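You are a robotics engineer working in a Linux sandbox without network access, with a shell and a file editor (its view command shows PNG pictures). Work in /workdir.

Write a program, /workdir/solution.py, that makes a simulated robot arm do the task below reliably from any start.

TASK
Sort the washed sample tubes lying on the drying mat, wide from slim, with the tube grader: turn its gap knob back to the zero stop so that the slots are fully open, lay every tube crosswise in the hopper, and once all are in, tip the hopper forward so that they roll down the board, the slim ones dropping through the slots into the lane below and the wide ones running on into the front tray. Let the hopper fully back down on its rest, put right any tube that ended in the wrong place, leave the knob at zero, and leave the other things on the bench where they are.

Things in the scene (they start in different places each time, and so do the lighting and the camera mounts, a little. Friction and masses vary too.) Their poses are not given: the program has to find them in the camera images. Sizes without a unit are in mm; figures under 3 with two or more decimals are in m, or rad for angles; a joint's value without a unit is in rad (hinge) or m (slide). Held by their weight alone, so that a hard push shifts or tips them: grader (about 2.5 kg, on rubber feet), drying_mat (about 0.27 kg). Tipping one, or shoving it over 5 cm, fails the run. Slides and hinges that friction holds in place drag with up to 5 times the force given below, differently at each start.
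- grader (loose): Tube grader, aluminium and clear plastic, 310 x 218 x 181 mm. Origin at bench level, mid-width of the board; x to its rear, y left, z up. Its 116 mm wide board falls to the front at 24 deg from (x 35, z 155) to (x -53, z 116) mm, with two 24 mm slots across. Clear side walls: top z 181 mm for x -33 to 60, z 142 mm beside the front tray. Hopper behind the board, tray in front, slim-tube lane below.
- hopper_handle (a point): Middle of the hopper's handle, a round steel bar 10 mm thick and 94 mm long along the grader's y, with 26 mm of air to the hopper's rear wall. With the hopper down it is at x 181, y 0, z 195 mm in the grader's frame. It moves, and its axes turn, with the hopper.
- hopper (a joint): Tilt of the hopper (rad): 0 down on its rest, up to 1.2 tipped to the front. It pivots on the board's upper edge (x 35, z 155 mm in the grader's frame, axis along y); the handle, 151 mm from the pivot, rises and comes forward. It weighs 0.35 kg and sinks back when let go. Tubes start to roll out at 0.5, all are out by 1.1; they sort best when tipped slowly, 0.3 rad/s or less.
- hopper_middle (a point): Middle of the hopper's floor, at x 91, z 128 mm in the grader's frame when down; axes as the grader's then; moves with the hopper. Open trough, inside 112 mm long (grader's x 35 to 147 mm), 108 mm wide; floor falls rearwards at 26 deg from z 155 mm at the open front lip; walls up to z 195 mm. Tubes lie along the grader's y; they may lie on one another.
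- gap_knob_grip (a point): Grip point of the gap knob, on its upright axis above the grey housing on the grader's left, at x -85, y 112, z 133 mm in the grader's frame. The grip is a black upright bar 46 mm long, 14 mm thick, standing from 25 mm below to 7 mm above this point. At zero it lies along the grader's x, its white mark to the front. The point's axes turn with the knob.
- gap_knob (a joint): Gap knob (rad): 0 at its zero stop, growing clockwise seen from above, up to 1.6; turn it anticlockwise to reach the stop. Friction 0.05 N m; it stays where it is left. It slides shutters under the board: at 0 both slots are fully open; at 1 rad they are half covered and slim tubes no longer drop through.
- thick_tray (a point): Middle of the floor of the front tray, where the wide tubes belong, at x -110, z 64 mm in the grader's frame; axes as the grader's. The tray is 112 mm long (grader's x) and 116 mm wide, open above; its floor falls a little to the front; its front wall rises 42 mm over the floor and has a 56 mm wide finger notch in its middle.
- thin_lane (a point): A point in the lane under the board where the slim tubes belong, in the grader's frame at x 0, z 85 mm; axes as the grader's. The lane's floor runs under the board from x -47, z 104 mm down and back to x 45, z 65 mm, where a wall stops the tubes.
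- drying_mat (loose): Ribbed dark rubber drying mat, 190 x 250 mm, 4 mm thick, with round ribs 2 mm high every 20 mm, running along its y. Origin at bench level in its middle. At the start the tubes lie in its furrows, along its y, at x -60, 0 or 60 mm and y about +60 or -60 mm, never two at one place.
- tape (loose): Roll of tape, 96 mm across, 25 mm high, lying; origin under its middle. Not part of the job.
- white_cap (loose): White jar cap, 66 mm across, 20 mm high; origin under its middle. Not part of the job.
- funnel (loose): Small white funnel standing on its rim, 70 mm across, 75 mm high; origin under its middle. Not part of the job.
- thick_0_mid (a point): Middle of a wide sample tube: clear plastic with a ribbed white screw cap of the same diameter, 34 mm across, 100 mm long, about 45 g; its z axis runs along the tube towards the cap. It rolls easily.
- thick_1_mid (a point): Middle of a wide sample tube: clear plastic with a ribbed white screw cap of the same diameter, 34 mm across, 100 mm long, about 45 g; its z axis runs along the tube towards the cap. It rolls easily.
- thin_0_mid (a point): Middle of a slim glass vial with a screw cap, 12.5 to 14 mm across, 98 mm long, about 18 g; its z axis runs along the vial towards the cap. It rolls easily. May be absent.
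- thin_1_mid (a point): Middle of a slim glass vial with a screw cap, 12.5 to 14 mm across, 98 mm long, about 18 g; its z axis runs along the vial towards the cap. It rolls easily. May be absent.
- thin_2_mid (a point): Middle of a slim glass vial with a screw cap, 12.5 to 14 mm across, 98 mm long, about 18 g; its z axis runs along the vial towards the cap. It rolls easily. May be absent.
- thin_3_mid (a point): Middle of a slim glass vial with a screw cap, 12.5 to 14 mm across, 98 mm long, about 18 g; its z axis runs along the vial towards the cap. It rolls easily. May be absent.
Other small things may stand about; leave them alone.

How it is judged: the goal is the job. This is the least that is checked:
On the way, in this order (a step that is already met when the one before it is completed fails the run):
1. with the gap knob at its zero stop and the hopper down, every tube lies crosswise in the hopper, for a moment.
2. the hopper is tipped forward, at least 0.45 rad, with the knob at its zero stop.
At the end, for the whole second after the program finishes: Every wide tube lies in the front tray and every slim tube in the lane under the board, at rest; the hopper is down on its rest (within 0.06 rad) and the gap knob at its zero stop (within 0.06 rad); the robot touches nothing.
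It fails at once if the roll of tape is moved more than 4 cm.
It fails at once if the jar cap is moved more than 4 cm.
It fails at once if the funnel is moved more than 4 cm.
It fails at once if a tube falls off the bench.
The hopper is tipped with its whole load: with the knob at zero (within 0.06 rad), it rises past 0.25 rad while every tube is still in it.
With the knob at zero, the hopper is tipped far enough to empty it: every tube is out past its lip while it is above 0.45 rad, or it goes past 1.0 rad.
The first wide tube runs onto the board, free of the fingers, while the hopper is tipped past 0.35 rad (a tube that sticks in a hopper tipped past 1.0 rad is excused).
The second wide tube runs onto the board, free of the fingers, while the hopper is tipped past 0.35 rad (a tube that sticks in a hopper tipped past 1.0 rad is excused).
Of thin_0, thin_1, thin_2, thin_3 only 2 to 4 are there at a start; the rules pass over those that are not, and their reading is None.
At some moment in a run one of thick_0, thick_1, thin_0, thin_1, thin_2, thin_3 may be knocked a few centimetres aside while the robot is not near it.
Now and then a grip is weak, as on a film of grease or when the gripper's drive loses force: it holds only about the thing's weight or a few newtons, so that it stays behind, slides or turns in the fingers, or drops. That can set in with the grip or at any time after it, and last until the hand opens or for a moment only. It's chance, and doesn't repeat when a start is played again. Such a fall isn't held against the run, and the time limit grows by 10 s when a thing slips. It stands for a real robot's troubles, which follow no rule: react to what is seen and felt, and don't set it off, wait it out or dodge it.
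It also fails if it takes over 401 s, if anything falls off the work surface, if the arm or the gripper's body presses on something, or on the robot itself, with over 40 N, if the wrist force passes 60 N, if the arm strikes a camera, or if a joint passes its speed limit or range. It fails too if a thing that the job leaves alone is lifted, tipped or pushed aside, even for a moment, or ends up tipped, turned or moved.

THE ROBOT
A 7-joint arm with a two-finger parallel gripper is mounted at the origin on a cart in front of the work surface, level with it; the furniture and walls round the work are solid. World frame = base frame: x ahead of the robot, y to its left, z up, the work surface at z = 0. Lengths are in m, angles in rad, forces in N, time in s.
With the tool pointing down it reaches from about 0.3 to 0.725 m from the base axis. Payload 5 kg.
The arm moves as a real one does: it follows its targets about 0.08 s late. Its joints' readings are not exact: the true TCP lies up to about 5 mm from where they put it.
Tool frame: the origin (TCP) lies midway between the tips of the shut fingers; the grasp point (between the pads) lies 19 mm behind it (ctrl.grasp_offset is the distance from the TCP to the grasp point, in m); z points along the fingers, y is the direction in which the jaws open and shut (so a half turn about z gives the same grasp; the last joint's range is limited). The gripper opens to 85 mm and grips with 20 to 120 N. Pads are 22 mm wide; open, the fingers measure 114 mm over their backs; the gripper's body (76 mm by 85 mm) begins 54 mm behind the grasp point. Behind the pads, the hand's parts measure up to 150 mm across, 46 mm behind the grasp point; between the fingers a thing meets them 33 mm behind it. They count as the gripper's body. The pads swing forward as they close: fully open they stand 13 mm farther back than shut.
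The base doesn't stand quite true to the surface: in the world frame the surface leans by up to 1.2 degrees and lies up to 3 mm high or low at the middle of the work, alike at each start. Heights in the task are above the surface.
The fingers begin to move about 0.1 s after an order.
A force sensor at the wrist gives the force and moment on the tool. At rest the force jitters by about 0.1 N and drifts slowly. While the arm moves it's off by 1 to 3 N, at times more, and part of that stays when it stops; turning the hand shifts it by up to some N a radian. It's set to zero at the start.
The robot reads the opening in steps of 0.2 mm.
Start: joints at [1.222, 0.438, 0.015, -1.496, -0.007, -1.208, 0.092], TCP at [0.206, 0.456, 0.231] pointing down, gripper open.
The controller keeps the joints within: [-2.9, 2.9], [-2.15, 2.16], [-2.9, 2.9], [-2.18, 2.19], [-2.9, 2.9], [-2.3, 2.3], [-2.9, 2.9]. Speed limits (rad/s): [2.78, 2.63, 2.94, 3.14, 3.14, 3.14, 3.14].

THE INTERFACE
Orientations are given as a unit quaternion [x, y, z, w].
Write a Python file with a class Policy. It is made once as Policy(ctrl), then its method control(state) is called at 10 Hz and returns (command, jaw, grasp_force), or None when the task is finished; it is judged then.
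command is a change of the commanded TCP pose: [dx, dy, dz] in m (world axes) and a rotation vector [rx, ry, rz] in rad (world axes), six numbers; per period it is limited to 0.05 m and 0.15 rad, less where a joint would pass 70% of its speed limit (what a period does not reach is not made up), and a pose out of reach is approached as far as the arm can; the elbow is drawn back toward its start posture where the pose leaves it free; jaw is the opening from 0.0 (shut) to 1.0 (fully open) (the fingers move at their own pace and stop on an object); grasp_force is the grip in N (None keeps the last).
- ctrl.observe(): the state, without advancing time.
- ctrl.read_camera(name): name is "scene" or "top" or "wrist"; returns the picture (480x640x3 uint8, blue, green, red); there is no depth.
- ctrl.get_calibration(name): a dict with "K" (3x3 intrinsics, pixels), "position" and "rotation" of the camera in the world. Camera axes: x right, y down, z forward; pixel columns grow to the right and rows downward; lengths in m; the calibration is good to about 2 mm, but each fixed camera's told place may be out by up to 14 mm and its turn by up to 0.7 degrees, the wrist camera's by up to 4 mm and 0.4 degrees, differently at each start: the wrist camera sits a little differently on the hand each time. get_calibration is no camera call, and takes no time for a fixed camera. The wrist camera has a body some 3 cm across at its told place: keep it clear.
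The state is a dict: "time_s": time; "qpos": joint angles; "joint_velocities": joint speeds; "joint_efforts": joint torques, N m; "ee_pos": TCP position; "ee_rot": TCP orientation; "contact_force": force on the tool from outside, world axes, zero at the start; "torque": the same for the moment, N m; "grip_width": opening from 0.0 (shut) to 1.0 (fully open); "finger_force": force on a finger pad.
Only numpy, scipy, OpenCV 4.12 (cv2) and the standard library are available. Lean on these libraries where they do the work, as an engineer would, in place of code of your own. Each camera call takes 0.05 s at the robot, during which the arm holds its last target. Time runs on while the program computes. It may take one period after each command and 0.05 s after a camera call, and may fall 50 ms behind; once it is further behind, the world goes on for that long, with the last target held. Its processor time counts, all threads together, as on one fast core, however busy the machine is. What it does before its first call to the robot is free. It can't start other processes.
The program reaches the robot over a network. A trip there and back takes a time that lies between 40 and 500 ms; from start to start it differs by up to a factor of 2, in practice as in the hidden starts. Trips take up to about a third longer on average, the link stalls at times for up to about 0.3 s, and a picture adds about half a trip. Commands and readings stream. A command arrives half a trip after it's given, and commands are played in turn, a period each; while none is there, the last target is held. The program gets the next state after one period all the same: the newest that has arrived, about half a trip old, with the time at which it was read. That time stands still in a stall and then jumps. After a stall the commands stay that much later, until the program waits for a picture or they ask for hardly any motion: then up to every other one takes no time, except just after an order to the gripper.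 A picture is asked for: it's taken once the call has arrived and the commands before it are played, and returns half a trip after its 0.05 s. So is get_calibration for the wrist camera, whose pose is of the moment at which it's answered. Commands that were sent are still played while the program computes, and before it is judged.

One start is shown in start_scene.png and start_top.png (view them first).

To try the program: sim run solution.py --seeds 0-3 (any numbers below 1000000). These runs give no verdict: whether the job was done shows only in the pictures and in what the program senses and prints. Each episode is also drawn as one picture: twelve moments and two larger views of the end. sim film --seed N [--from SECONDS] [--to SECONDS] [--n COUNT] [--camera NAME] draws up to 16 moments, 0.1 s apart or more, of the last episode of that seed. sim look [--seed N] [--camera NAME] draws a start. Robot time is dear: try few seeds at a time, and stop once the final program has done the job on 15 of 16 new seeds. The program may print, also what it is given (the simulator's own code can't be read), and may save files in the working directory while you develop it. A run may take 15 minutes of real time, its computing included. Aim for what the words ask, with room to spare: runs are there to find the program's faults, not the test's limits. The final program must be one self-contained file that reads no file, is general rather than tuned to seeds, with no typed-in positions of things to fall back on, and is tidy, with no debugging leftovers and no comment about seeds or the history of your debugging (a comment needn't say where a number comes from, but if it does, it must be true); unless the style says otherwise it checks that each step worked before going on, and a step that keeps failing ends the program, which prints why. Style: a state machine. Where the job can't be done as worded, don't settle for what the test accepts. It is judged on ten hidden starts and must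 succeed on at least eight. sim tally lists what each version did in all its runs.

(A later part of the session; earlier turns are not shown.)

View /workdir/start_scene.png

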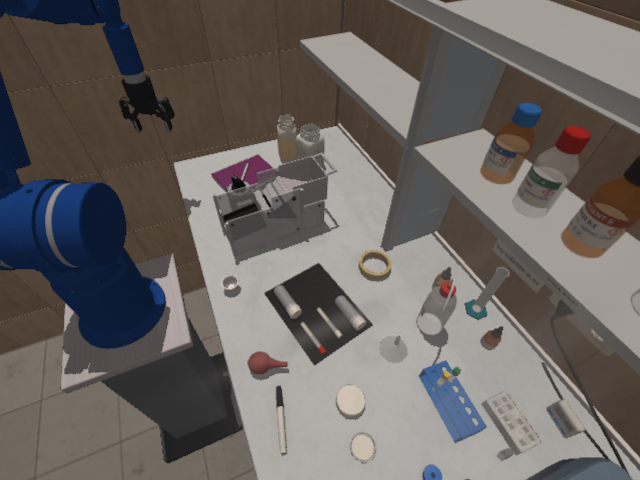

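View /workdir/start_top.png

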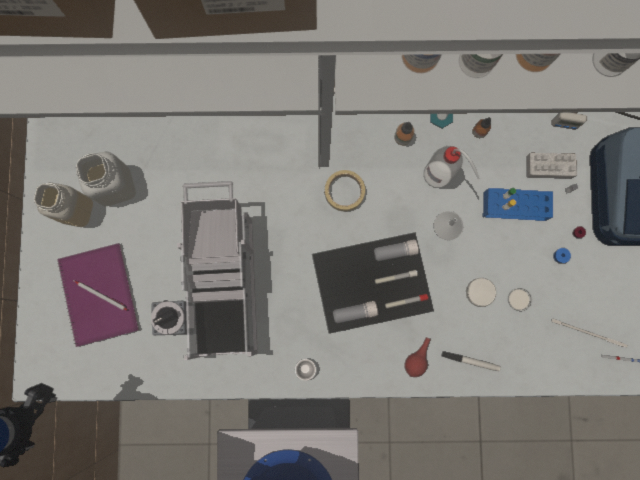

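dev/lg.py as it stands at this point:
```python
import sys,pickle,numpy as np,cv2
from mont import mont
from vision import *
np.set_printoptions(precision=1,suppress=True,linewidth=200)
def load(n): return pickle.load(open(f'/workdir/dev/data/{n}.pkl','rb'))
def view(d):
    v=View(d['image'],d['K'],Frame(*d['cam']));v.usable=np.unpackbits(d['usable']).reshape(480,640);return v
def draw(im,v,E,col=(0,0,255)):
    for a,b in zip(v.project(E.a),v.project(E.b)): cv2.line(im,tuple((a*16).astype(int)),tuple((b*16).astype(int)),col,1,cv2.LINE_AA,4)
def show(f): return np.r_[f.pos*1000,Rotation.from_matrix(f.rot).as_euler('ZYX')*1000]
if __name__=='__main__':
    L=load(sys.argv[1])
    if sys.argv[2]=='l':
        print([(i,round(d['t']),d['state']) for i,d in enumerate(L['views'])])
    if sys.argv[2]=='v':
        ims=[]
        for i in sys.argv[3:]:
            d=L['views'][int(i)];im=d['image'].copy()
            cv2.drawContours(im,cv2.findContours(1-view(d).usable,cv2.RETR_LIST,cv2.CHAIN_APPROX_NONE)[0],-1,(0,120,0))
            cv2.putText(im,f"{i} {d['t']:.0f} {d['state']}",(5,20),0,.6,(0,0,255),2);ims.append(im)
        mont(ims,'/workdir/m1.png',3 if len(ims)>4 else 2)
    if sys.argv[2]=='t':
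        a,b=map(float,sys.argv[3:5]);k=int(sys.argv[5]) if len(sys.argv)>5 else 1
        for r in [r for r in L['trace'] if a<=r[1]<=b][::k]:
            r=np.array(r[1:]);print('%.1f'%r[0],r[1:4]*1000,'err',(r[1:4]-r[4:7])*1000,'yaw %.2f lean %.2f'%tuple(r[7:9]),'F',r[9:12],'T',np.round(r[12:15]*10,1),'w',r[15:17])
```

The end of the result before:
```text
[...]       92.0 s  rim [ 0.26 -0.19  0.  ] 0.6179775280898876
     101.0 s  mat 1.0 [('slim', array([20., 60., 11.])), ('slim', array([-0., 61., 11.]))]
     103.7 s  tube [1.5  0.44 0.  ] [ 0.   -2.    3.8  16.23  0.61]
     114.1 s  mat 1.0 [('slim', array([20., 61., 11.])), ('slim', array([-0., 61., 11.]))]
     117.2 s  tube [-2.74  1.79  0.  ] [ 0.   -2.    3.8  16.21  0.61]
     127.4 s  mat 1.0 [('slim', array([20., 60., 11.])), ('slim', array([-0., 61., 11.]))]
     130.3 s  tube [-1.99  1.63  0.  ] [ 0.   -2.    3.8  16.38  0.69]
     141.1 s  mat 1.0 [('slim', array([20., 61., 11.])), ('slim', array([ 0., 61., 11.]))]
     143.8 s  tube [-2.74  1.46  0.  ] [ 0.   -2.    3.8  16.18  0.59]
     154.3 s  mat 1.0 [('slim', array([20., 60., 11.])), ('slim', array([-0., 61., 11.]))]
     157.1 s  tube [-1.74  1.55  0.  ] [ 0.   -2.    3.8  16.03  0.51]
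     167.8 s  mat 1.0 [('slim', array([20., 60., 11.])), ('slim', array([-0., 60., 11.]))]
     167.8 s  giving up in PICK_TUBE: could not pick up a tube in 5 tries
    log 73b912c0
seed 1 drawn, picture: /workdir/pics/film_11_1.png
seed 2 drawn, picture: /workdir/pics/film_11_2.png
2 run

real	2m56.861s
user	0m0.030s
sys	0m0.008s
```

```bash
cd /workdir/dev; python3 lg.py 06bcd82b l; python3 lg.py 06bcd82b t 128 150 4; python3 lg.py 73b912c0 t 105 113 3; python3 lg.py 73b912c0 l;  python3 lg.py 06bcd82b v 13 18 23 25 26 22; cp ../m1.png ../m2.png; cd ..; sim film --seed 1 --from 135.5 --to 141.5 --n 16 --camera top; sim film --seed 2 --from 106 --to 110.5 --n 4 --camera wrist
```

View /workdir/m2.png

View /workdir/pics/film_11_1.png

```text
[(0, 0, 'SURVEY'), (1, 6, 'MEASURE_GRADER'), (2, 9, 'CHECK_KNOB'), (3, 24, 'CHECK_KNOB'), (4, 28, 'CHOOSE_TUBE'), (5, 30, 'PICK_TUBE'), (6, 36, 'PICK_TUBE'), (7, 41, 'LOAD_TUBE'), (8, 47, 'LOAD_TUBE'), (9, 50, 'CHOOSE_TUBE'), (10, 53, 'PICK_TUBE'), (11, 59, 'PICK_TUBE'), (12, 64, 'LOAD_TUBE'), (13, 70, 'LOAD_TUBE'), (14, 74, 'CHOOSE_TUBE'), (15, 76, 'PICK_TUBE'), (16, 87, 'PICK_TUBE'), (17, 93, 'LOAD_TUBE'), (18, 99, 'LOAD_TUBE'), (19, 103, 'CHOOSE_TUBE'), (20, 106, 'PICK_TUBE'), (21, 112, 'PICK_TUBE'), (22, 117, 'LOAD_TUBE'), (23, 124, 'LOAD_TUBE'), (24, 127, 'CHOOSE_TUBE'), (25, 152, 'INSPECT'), (26, 155, 'INSPECT')]
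128.1 [ 502.4 -178.2  240. ] err [-25.2 -95.5  -7.5] yaw 1.60 lean 0.00 F [-0.6 -0.8 -0.5] T [-0.7  0.1 -0.1] w [32.1  0. ]
128.5 [525.6 -86.4 245.6] err [-28.  -99.8 -10.3] yaw 1.65 lean 0.00 F [0.5 0.8 0.5] T [0.1 0.1 0. ] w [28.  0.]
128.9 [553.2  11.6 260.4] err [-28.  -96.9  -2.9] yaw 1.69 lean 0.01 F [0.  2.5 0.4] T [-0.1 -0.1  0. ] w [28.  0.]
129.3 [581.  107.5 268. ] err [-51.4 -76.2  16.2] yaw 1.71 lean 0.13 F [2.9 0.6 0. ] T [ 0.2  0.1 -0. ] w [28.  0.]
129.7 [630.2 188.4 255.1] err [-27.4 -16.2  28.5] yaw 1.71 lean 0.20 F [-0.9  1.  -1.7] T [0.1 0.8 0.1] w [28.  0.]
130.1 [657.  208.7 229.2] err [-0.7  4.   3.5] yaw 1.71 lean 0.20 F [0.  0.  0.1] T [-0.3  1.1  0. ] w [28.  0.]
130.4 [658.6 203.8 227.4] err [ 0.8 -0.9  1.7] yaw 1.71 lean 0.20 F [0.4 0.4 0.3] T [-0.1  1.3 -0. ] w [28.  0.]
130.8 [657.2 204.6 225.3] err [-0.6 -0.1 -0.4] yaw 1.71 lean 0.20 F [0.6 0.4 0.6] T [-0.1  1.3 -0.1] w [28.  0.]
131.3 [657.6 204.9 225.8] err [-1.9 -0.2  8.7] yaw 1.71 lean 0.20 F [0.6 0.5 0.4] T [-0.1  1.4  0. ] w [28.  0.]
131.7 [661.3 205.9 220.7] err [-0.5  0.4 15. ] yaw 1.71 lean 0.20 F [0.7 1.  0.6] T [ 0.   1.3 -0. ] w [28.  0.]
132.1 [662.1 205.9 208.1] err [-2.1 -0.1 13.8] yaw 1.71 lean 0.20 F [-0.1  0.1  0.3] T [-0.   1.4  0. ] w [28.  0.]
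132.4 [664.1 206.2 196.8] err [-0.7  0.1  5.4] yaw 1.71 lean 0.20 F [-0.3  0.7  0.3] T [-0.   1.3 -0. ] w [28.  0.]
132.9 [664.7 206.3 191.5] err [-0.   0.2  0.1] yaw 1.71 lean 0.20 F [0.  0.3 0.9] T [-0.   1.1  0.1] w [28.  0.]
133.3 [664.5 206.2 191.5] err [-0.3  0.2  0.1] yaw 1.71 lean 0.20 F [0.4 0.2 0.7] T [-0.1  1.2 -0.1] w [28.  0.]
133.6 [664.5 206.7 191.5] err [-0.3  0.6  0.1] yaw 1.71 lean 0.20 F [ 2.8  1.9 -1.8] T [ 3.4 -2.5 -0.5] w [ 8.6 30.5]
134.0 [664.6 206.7 191.4] err [ 2.5  1.1 -9.7] yaw 1.71 lean 0.23 F [-2.1  3.6  0.3] T [6.4 5.1 0.4] w [ 8.6 30.8]
134.5 [664.  206.5 193.6] err [  6.4   1.7 -19.9] yaw 1.71 lean 0.26 F [ 4.9  5.8 -1.7] T [ 9.4 -5.3  0.9] w [ 8.6 30.6]
134.9 [658.1 205.6 211.1] err [  6.    1.8 -14.4] yaw 1.71 lean 0.30 F [-2.   6.  -4.4] T [9.6 5.8 1.6] w [ 8.6 30.3]
135.3 [652.6 204.8 223.1] err [  7.    2.  -13.8] yaw 1.71 lean 0.33 F [-2.4  4.7 -5.4] T [9.5 7.1 2. ] w [ 8.6 30.1]
135.7 [645.9 203.8 234.8] err [ 5.2  1.8 -9.3] yaw 1.71 lean 0.36 F [-1.9  6.1 -5.5] T [10.2  8.3  2.7] w [ 8.6 30. ]
136.0 [640.9 203.  242.3] err [ 4.5  1.6 -7.5] yaw 1.71 lean 0.37 F [-3.2  6.  -5.8] T [9.3 9.5 2.8] w [ 8.6 29.9]
136.4 [636.6 202.3 248. ] err [ 4.8  1.7 -7.3] yaw 1.71 lean 0.39 F [-2.5  6.2 -5.6] T [10.   9.8  3.1] w [ 8.6 29.8]
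136.9 [631.7 201.6 253.9] err [ 4.8  1.7 -6.7] yaw 1.71 lean 0.41 F [-2.   6.5 -6.3] T [10.1  9.9  3.5] w [ 8.6 29.7]
137.3 [626.9 200.9 259.1] err [ 5.   1.9 -6.4] yaw 1.71 lean 0.43 F [-1.3  5.8 -5.7] T [8.9 9.4 3.4] w [ 8.6 29.6]
137.7 [621.7 200.3 264.3] err [ 5.2  2.  -6.1] yaw 1.71 lean 0.45 F [-2.4  3.5 -6.2] T [6.5 9.9 2.9] w [ 8.6 29.4]
138.1 [616.2 199.4 269.3] err [ 5.2  2.  -5.5] yaw 1.71 lean 0.47 F [-2.5  4.9 -7.6] T [ 7.2 12.6  3.4] w [ 8.6 29.3]
138.5 [610.7 198.6 273.8] err [ 5.4  2.  -5.2] yaw 1.71 lean 0.49 F [-3.   4.6 -8.5] T [ 7.3 13.9  3.8] w [ 8.6 29.2]
138.9 [604.9 197.7 278. ] err [ 5.6  2.1 -4.9] yaw 1.71 lean 0.51 F [-2.7  5.5 -8.7] T [ 7.8 14.2  4.2] w [ 8.6 29.1]
139.3 [599.2 196.8 281.8] err [ 5.9  2.1 -4.7] yaw 1.71 lean 0.53 F [-1.9  6.  -8.9] T [ 7.3 14.1  4.3] w [ 8.6 29.1]
139.7 [593.7 195.9 285.2] err [ 6.7  2.1 -4.6] yaw 1.71 lean 0.55 F [-2.7  6.4 -8.7] T [ 7.4 15.   4.4] w [ 8.6 29.1]
140.1 [587.6 195.  288.5] err [ 7.   2.1 -4.3] yaw 1.71 lean 0.57 F [-2.8  5.6 -9. ] T [ 7.6 15.4  4.9] w [ 8.6 29. ]
140.4 [581.5 193.9 291.5] err [ 7.5  2.  -4. ] yaw 1.71 lean 0.59 F [-1.4  6.  -9.6] T [ 7.2 15.2  4.8] w [ 8.6 29. ]
140.9 [574.8 192.8 294.4] err [ 7.4  1.9 -3.4] yaw 1.71 lean 0.60 F [-1.7  6.3 -9.5] T [ 6.5 15.4  4.7] w [ 8.6 29.1]
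141.2 [568.3 191.8 296.8] err [ 7.7  1.9 -3. ] yaw 1.71 lean 0.62 F [ -1.7   5.9 -11. ] T [ 6.8 16.1  5. ] w [ 8.6 29. ]
141.7 [561.5 190.7 299. ] err [ 7.7  1.8 -2.6] yaw 1.71 lean 0.64 F [ -0.3   6.  -10.8] T [ 6.4 16.3  4.9] w [ 8.6 29. ]
142.1 [554.6 188.8 300.9] err [ 0.8 -0.2 -0.6] yaw 1.71 lean 0.64 F [ -0.9   3.  -15.9] T [ 1.9 23.3  2.1] w [ 8.6 29. ]
142.5 [552.7 188.4 301.4] err [-1.  -0.5 -0.1] yaw 1.71 lean 0.64 F [ -1.4   1.7 -16.7] T [ 0.2 24.2  0.5] w [ 8.6 29. ]
142.9 [553.4 187.9 302.6] err [-0.3 -1.1  1.1] yaw 1.71 lean 0.64 F [ -2.8   1.3 -18.8] T [-0.6 27.8  0.5] w [ 8.6 29. ]
143.2 [554.  189.1 302.9] err [-4.8 -0.6  2.5] yaw 1.71 lean 0.63 F [ -1.    1.1 -17.2] T [-1.9 25.2 -0.4] w [ 8.6 29. ]
143.6 [554.  189.3 302.2] err [-24.2  -3.3   8.4] yaw 1.71 lean 0.57 F [ -1.7   0.2 -17. ] T [-2.9 24.4 -1.1] w [ 8.6 29. ]
144.1 [575.5 192.7 298.8] err [-21.2  -2.5  14.3] yaw 1.71 lean 0.52 F [-2.1  4.1 -9.9] T [ 3.9 17.2  5.5] w [ 8.6 29.5]
144.4 [592.8 195.5 292.2] err [-20.8  -2.3  19.5] yaw 1.71 lean 0.46 F [2.4 5.1 8.7] T [ 7.4 -7.5  5.4] w [ 8.6 30.9]
144.9 [614.7 199.1 280. ] err [-14.2  -1.1  21.5] yaw 1.71 lean 0.41 F [ 7.4  6.9 11.9] T [ 11.2 -15.8   5.6] w [ 8.6 31.5]
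145.2 [630.3 201.6 267.9] err [-11.6  -0.6  25.6] yaw 1.71 lean 0.35 F [10.3  7.7 13.3] T [ 13.5 -23.6   5.4] w [ 8.6 31.9]
145.7 [645.7 204.1 252. ] err [-7.   0.1 27.8] yaw 1.71 lean 0.29 F [16.2  8.2 15. ] T [ 15.  -33.2   5.1] w [ 8.6 32.3]
146.1 [656.8 205.6 234.6] err [-2.9  0.4 26.4] yaw 1.71 lean 0.25 F [20.4  1.3 13.7] T [  3.3 -37.8   0.1] w [ 8.6 32.5]
146.4 [663.2 206.1 217.3] err [ 1.2  0.5 16. ] yaw 1.71 lean 0.23 F [17.2  0.2  9.2] T [  0.1 -32.2  -0.8] w [ 8.6 32.4]
146.8 [665.7 206.4 207. ] err [ 1.7  0.5 12.6] yaw 1.71 lean 0.21 F [16.  -1.   6.6] T [ -1.7 -26.5  -1.3] w [ 8.6 32.3]
147.3 [668.4 206.9 199. ] err [3.9 0.8 6.4] yaw 1.71 lean 0.20 F [17.  -0.7  6. ] T [ -1.5 -29.8  -1.1] w [ 8.6 32.4]
147.6 [669.3 207.1 194.9] err [4.8 1.1 2.3] yaw 1.71 lean 0.20 F [14.6 -1.7  4.4] T [ -3.9 -24.1  -1.5] w [ 8.6 32.4]
148.1 [669.4 207.1 194.8] err [4.9 1.1 2.2] yaw 1.71 lean 0.20 F [12.4 -1.8  3.7] T [ -4.5 -20.   -1.6] w [ 8.6 32.3]
148.4 [666.7 207.2 193.1] err [2.2 1.2 0.5] yaw 1.71 lean 0.20 F [ 9.2  3.9 10.7] T [  6.4 -16.    0.3] w [28.   5.7]
148.8 [666.8 207.3 192.9] err [  6.2   2.  -18.9] yaw 1.71 lean 0.20 F [ 9.2  2.5 11.5] T [  4.2 -16.7   0.3] w [28.   5.9]
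149.3 [662.8 205.9 196.1] err [  9.5   2.1 -51.7] yaw 1.71 lean 0.20 F [14.1  1.7  3. ] T [  2.6 -24.4  -0. ] w [28.   7.1]
149.7 [654.1 204.4 240. ] err [ 13.1   8.2 -12.1] yaw 1.71 lean 0.18 F [-0.   1.1  1.5] T [0.  1.2 0. ] w [28.  0.]
105.1 [ 548.5 -156.8   69.9] err [ -2.4 -23.5  33.4] yaw 1.48 lean 0.00 F [-0.1  0.2 -0.4] T [-0.3  0.1  0.1] w [16.2  0. ]
105.4 [ 549.8 -141.    46.9] err [ -1.6 -11.4  15.1] yaw 1.48 lean 0.00 F [-1.4  0.5 -0.4] T [ 0.2  0.  -0.1] w [16.2  0. ]
105.7 [ 551.2 -130.5   33.6] err [-0.2 -1.   1.8] yaw 1.48 lean 0.00 F [ 0.3  0.4 -0.5] T [ 0.2 -0.  -0. ] w [16.2  0. ]
106.0 [ 551.7 -129.5   32.5] err [0.3 0.  0.7] yaw 1.48 lean 0.00 F [ 0.2 -0.1 -0.2] T [-0.  0.  0.] w [16.2  0. ]
106.3 [ 551.6 -129.5   32.5] err [0.3 0.1 4.3] yaw 1.48 lean 0.00 F [ 0.2  0.1 -0. ] T [-0.1 -0.  -0. ] w [16.2  0. ]
106.6 [ 552.2 -129.6   30.8] err [ 0.8 -0.1  7.6] yaw 1.48 lean 0.00 F [-0. -0.  1.] T [ 0.1 -0.2 -0.1] w [16.2  0. ]
106.9 [ 551.3 -129.    24.9] err [-0.1  0.5  2.1] yaw 1.48 lean 0.00 F [ 0.3  0.1 -0.5] T [-0.  -0.1  0.1] w [16.2  0. ]
107.1 [ 551.5 -128.9   23.2] err [0.1 0.7 0.4] yaw 1.48 lean 0.00 F [ 0.3 -0.   0.4] T [0. 0. 0.] w [16.2  0. ]
107.5 [ 551.4 -129.    23.2] err [0.1 0.6 1.3] yaw 1.48 lean 0.00 F [0.2 0.4 0.3] T [-0.1 -0.1  0. ] w [16.2  0. ]
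107.8 [ 551.4 -129.1   23.2] err [0.  0.5 2.2] yaw 1.48 lean 0.00 F [0.3 0.5 0.2] T [-0.1 -0.1 -0. ] w [16.2  0. ]
108.1 [ 551.6 -129.2   21.8] err [0.3 0.4 1.7] yaw 1.48 lean 0.00 F [-0.   0.4  0.1] T [ 0.1 -0.   0.1] w [16.2  0. ]
108.4 [ 551.8 -129.3   21.2] err [0.4 0.3 2. ] yaw 1.48 lean 0.00 F [-0.1  0.   0.2] T [ 0.1 -0.  -0.1] w [16.2  0. ]
108.7 [ 551.2 -129.3   20.1] err [-0.2  0.3  1.8] yaw 1.48 lean 0.00 F [-0.3  0.3  0.3] T [-0.1  0.1  0. ] w [16.2  0. ]
109.0 [ 551.3 -129.4   19.1] err [-0.1  0.2  1.7] yaw 1.48 lean 0.00 F [0.2 0.1 0.1] T [ 0.1 -0.1 -0. ] w [16.2  0. ]
109.3 [ 551.4 -129.5   18.4] err [0.  0.1 1.8] yaw 1.48 lean 0.00 F [-0.1  0.  -0.2] T [-0.2 -0.   0.1] w [16.2  0. ]
109.6 [ 551.5 -129.5   17.5] err [0.1 0.  1.9] yaw 1.48 lean 0.00 F [ 0.1 -0.2 -0.5] T [ 0.1  0.1 -0. ] w [16.2  0. ]
109.9 [ 551.6 -129.3   16.8] err [0.2 0.2 2.1] yaw 1.48 lean 0.00 F [-1.5 -1.6  3.6] T [-2.8  3.5  0.2] w [16.2  1.7]
110.2 [ 551.3 -129.5   16.2] err [ -0.1   0.1 -10.8] yaw 1.48 lean 0.00 F [-5.6  0.5 12.3] T [ 0.4 11.6  0. ] w [16.2  5.5]
110.5 [ 551.2 -129.5   16. ] err [ -0.2   0.1 -12.7] yaw 1.48 lean 0.00 F [-6.9  1.2 15. ] T [ 2.  14.5  0. ] w [16.2  6.7]
110.8 [ 549.4 -129.6   25.8] err [-2.  -0.  -7.5] yaw 1.48 lean 0.00 F [ 0.1 -0.2 -0.9] T [-0.2  0.   0. ] w [16.2  0. ]
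111.1 [ 550.6 -129.5   28.5] err [ -0.7   0.  -46.9] yaw 1.48 lean 0.00 F [ 0.2  0.1 -0.6] T [-0.1  0.1 -0. ] w [16.2  0. ]
111.4 [ 549.9 -129.6   46.6] err [ -1.5  -0.  -96.8] yaw 1.48 lean 0.00 F [ 0.6 -1.1 -0.7] T [ 0.2  0.1 -0.1] w [16.2  0. ]
111.7 [ 551.  -129.8  109.9] err [ -0.4  -0.3 -97.6] yaw 1.48 lean 0.00 F [ 0.2  0.1 -2.6] T [-0.   0.   0.1] w [16.2  0. ]
112.0 [ 551.4 -129.   169.7] err [  0.    0.6 -64.4] yaw 1.48 lean 0.00 F [1.3 0.3 0.5] T [-0. -0. -0.] w [16.2  0. ]
112.3 [ 552.5 -127.4  226.4] err [ 3.6  6.1 -8.8] yaw 1.48 lean 0.00 F [ 0.1 -0.6  0.1] T [ 0.   0.1 -0.1] w [16.2  0. ]
112.6 [ 551.3 -128.9  236. ] err [22.9 37.  -0.9] yaw 1.43 lean 0.00 F [ 0.5 -0.  -0.5] T [-0.1  0.1  0. ] w [17.7  0. ]
112.9 [ 543.4 -141.5  236.4] err [28.9 46.5 -1.7] yaw 1.39 lean 0.00 F [0.3 0.1 0.5] T [ 0.4 -0.5  0.1] w [60.3  0. ]
[(0, 0, 'SURVEY'), (1, 6, 'MEASURE_GRADER'), (2, 11, 'CHECK_KNOB'), (3, 24, 'CHECK_KNOB'), (4, 28, 'CHOOSE_TUBE'), (5, 31, 'PICK_TUBE'), (6, 36, 'PICK_TUBE'), (7, 42, 'LOAD_TUBE'), (8, 48, 'LOAD_TUBE'), (9, 51, 'CHOOSE_TUBE'), (10, 54, 'PICK_TUBE'), (11, 59, 'PICK_TUBE'), (12, 64, 'LOAD_TUBE'), (13, 71, 'LOAD_TUBE'), (14, 74, 'CHOOSE_TUBE'), (15, 77, 'PICK_TUBE'), (16, 86, 'PICK_TUBE'), (17, 92, 'LOAD_TUBE'), (18, 98, 'LOAD_TUBE'), (19, 101, 'CHOOSE_TUBE'), (20, 104, 'PICK_TUBE'), (21, 114, 'CHOOSE_TUBE'), (22, 117, 'PICK_TUBE'), (23, 127, 'CHOOSE_TUBE'), (24, 130, 'PICK_TUBE'), (25, 141, 'CHOOSE_TUBE'), (26, 144, 'PICK_TUBE'), (27, 154, 'CHOOSE_TUBE'), (28, 157, 'PICK_TUBE'), (29, 168, 'CHOOSE_TUBE')]
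picture: /workdir/pics/part_4_1.png
picture: /workdir/pics/part_5_2.png
```

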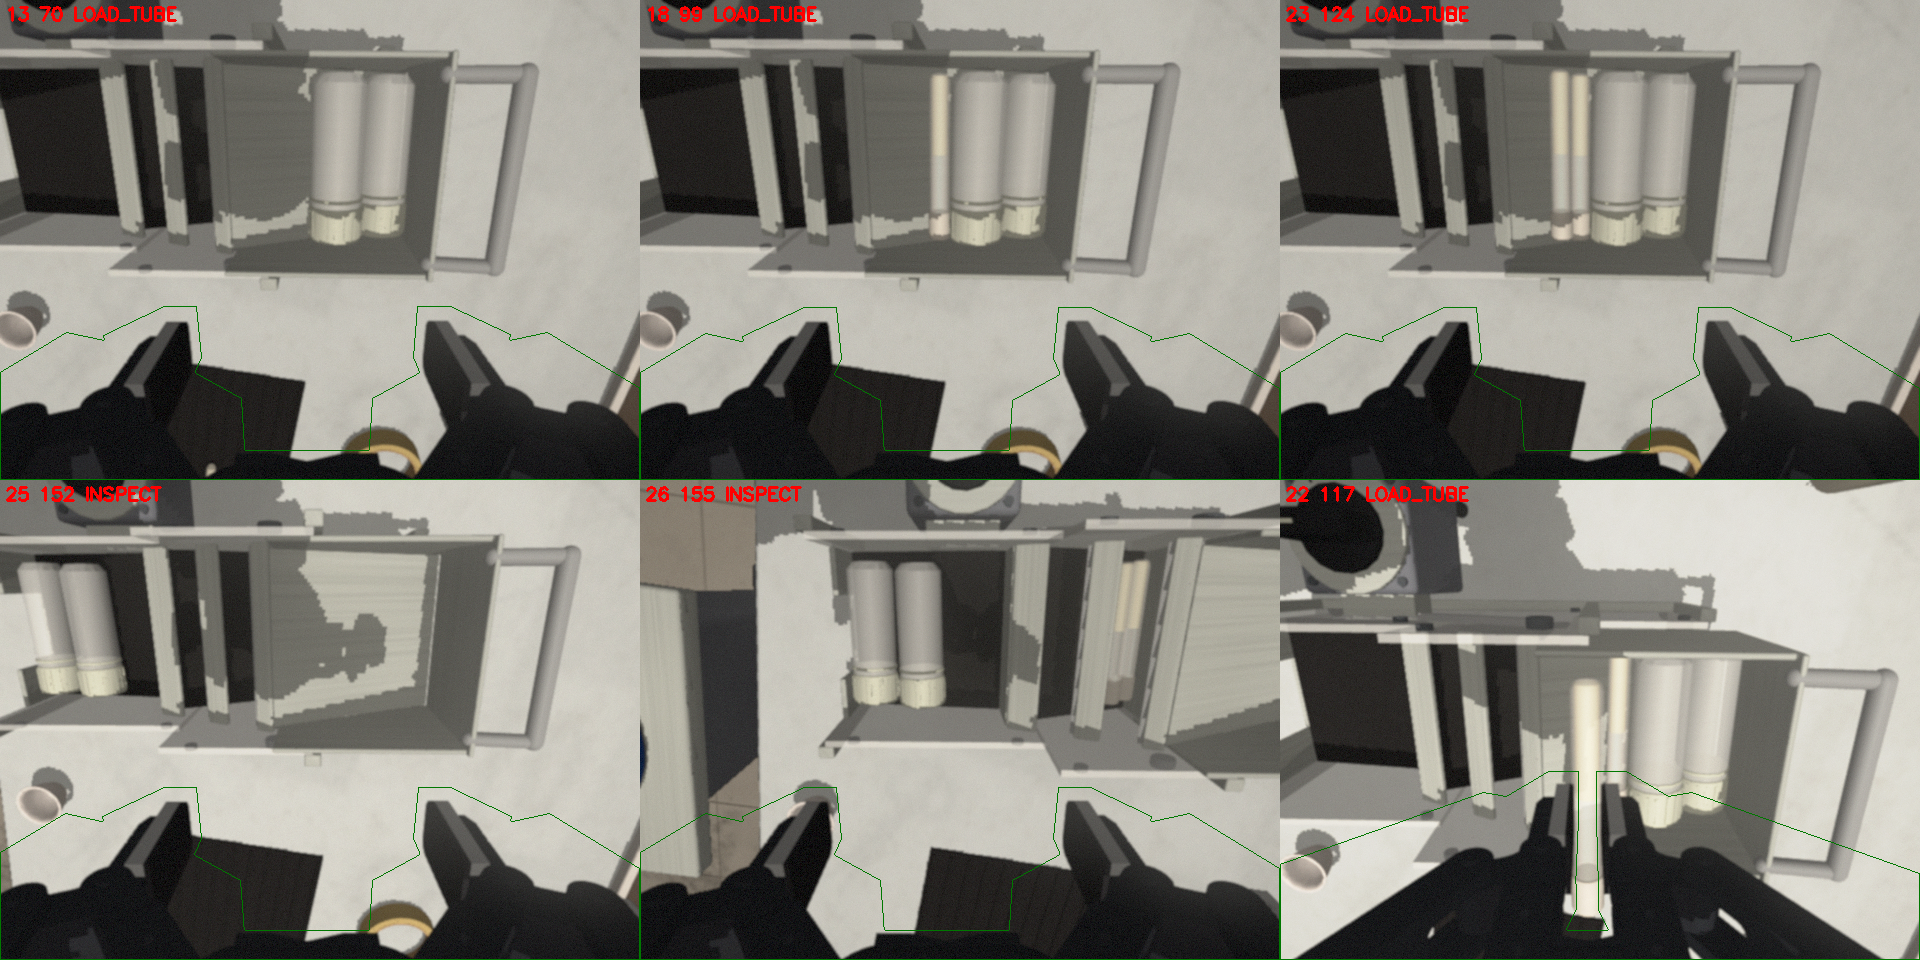

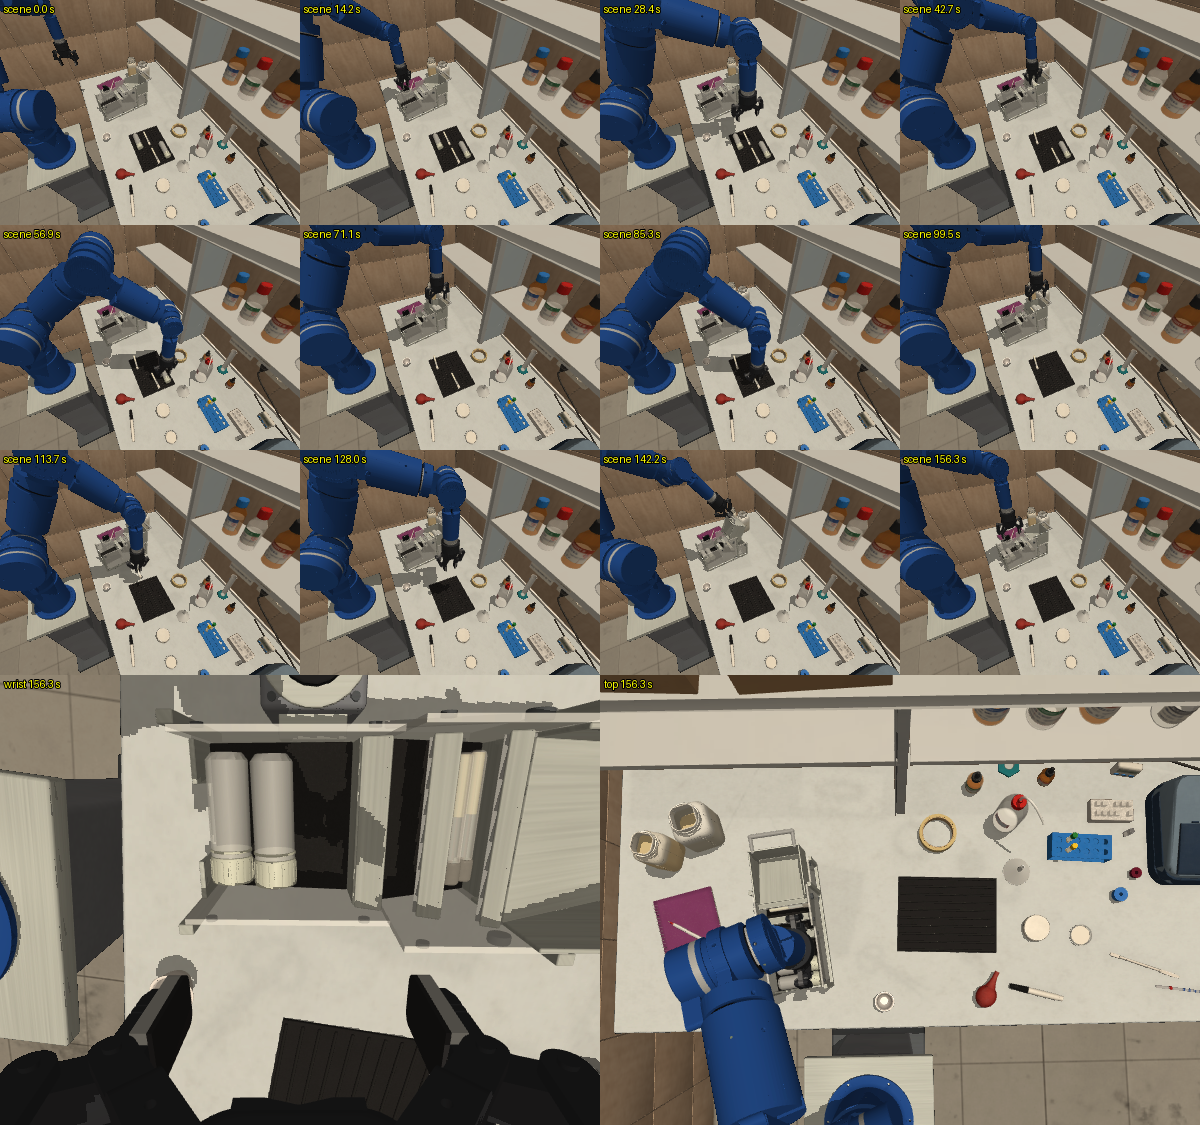

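View /workdir/pics/part_5_2.png

```bash
cd /workdir/dev; cat > t4.py <<'E'
from lg import *
L=load('06bcd82b')
for i in (1,8,13,18,23,25,26):
    d=L['views'][i];v=view(d);g=Frame(*L['views'][2]['grader']);f,q=locate(v,GRADER_EDGES,g);print(i,show(g.inverse()*f),q)
L=load('73b912c0');ims=[]
for i in (6,11,16,20,22):
    d=L['views'][i];v=view(d);T=Frame(*d['tool']);im=v.image.copy()
    for y in (0,):
        draw(im,v,placed(line((-50,y,-d['width']*0-4),(60,y,-4),(0,1,0),1),T))
    if i>16:
        m=Frame(*d['mat'])
        for u in find_tubes(v,m*Frame([0,0,MAT_TOP]),MAT_HALF,np.radians(np.arange(60,120,5))): print(i,u.kind,show(m.inverse()*u.frame));draw(im,v,tube_sides(v,*u),(0,255,0))
    ims.append(cv2.resize(im[60:460,200:440],None,fx=2,fy=2))
mont(ims,'../m1.png',4)
E
python3 t4.py
```

View /workdir/m1.png

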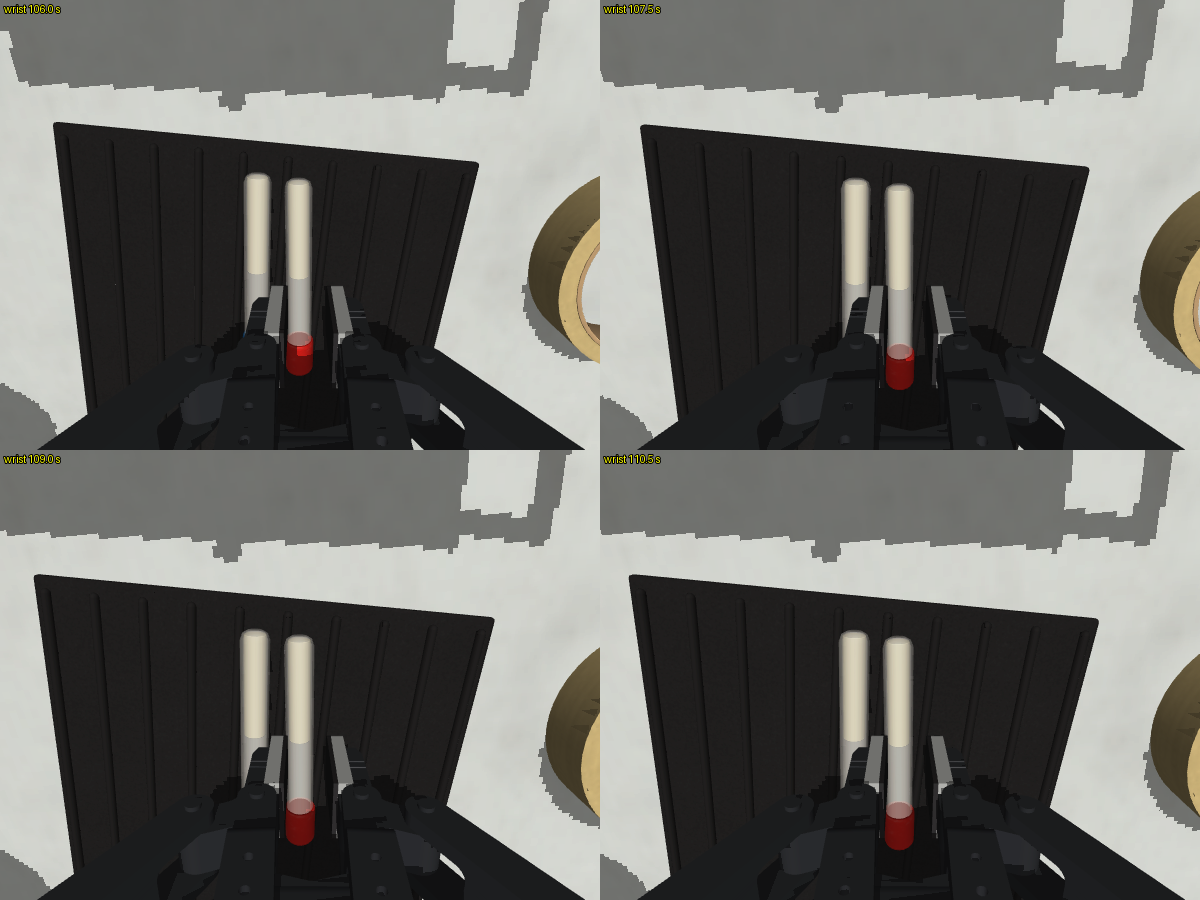

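```text
1 [ 0.1  0.   0.1  0.  -0.4 -0.1] 0.7528089887640449
8 [-0.8  0.5 -1.3 -9.7  0.3 -6. ] 0.5056179775280899
13 [ -0.8   0.6  -1.4 -10.    0.7  -4.9] 0.4943820224719101
18 [ -0.7   0.5  -1.9 -10.3  -0.3  -6.2] 0.5168539325842697
23 [  0.2   0.5  -0.5 -11.   -2.9  -5.6] 0.5056179775280899
25 [ 4.7 -2.5  0.1 -4.3  1.9 -6.8] 0.5730337078651685
26 [  1.7  -1.8  -0.2  -1.7 -12.   -4.1] 0.34831460674157305
20 slim [  19.7   61.9   10.7 1661.     0.     0. ]
20 slim [  -1.1   62.4   10.7 1623.5    0.     0. ]
22 slim [  18.8   57.9   10.7 1660.9    0.     0. ]
22 slim [  -2.    58.2   10.7 1615.2    0.     0. ]
```

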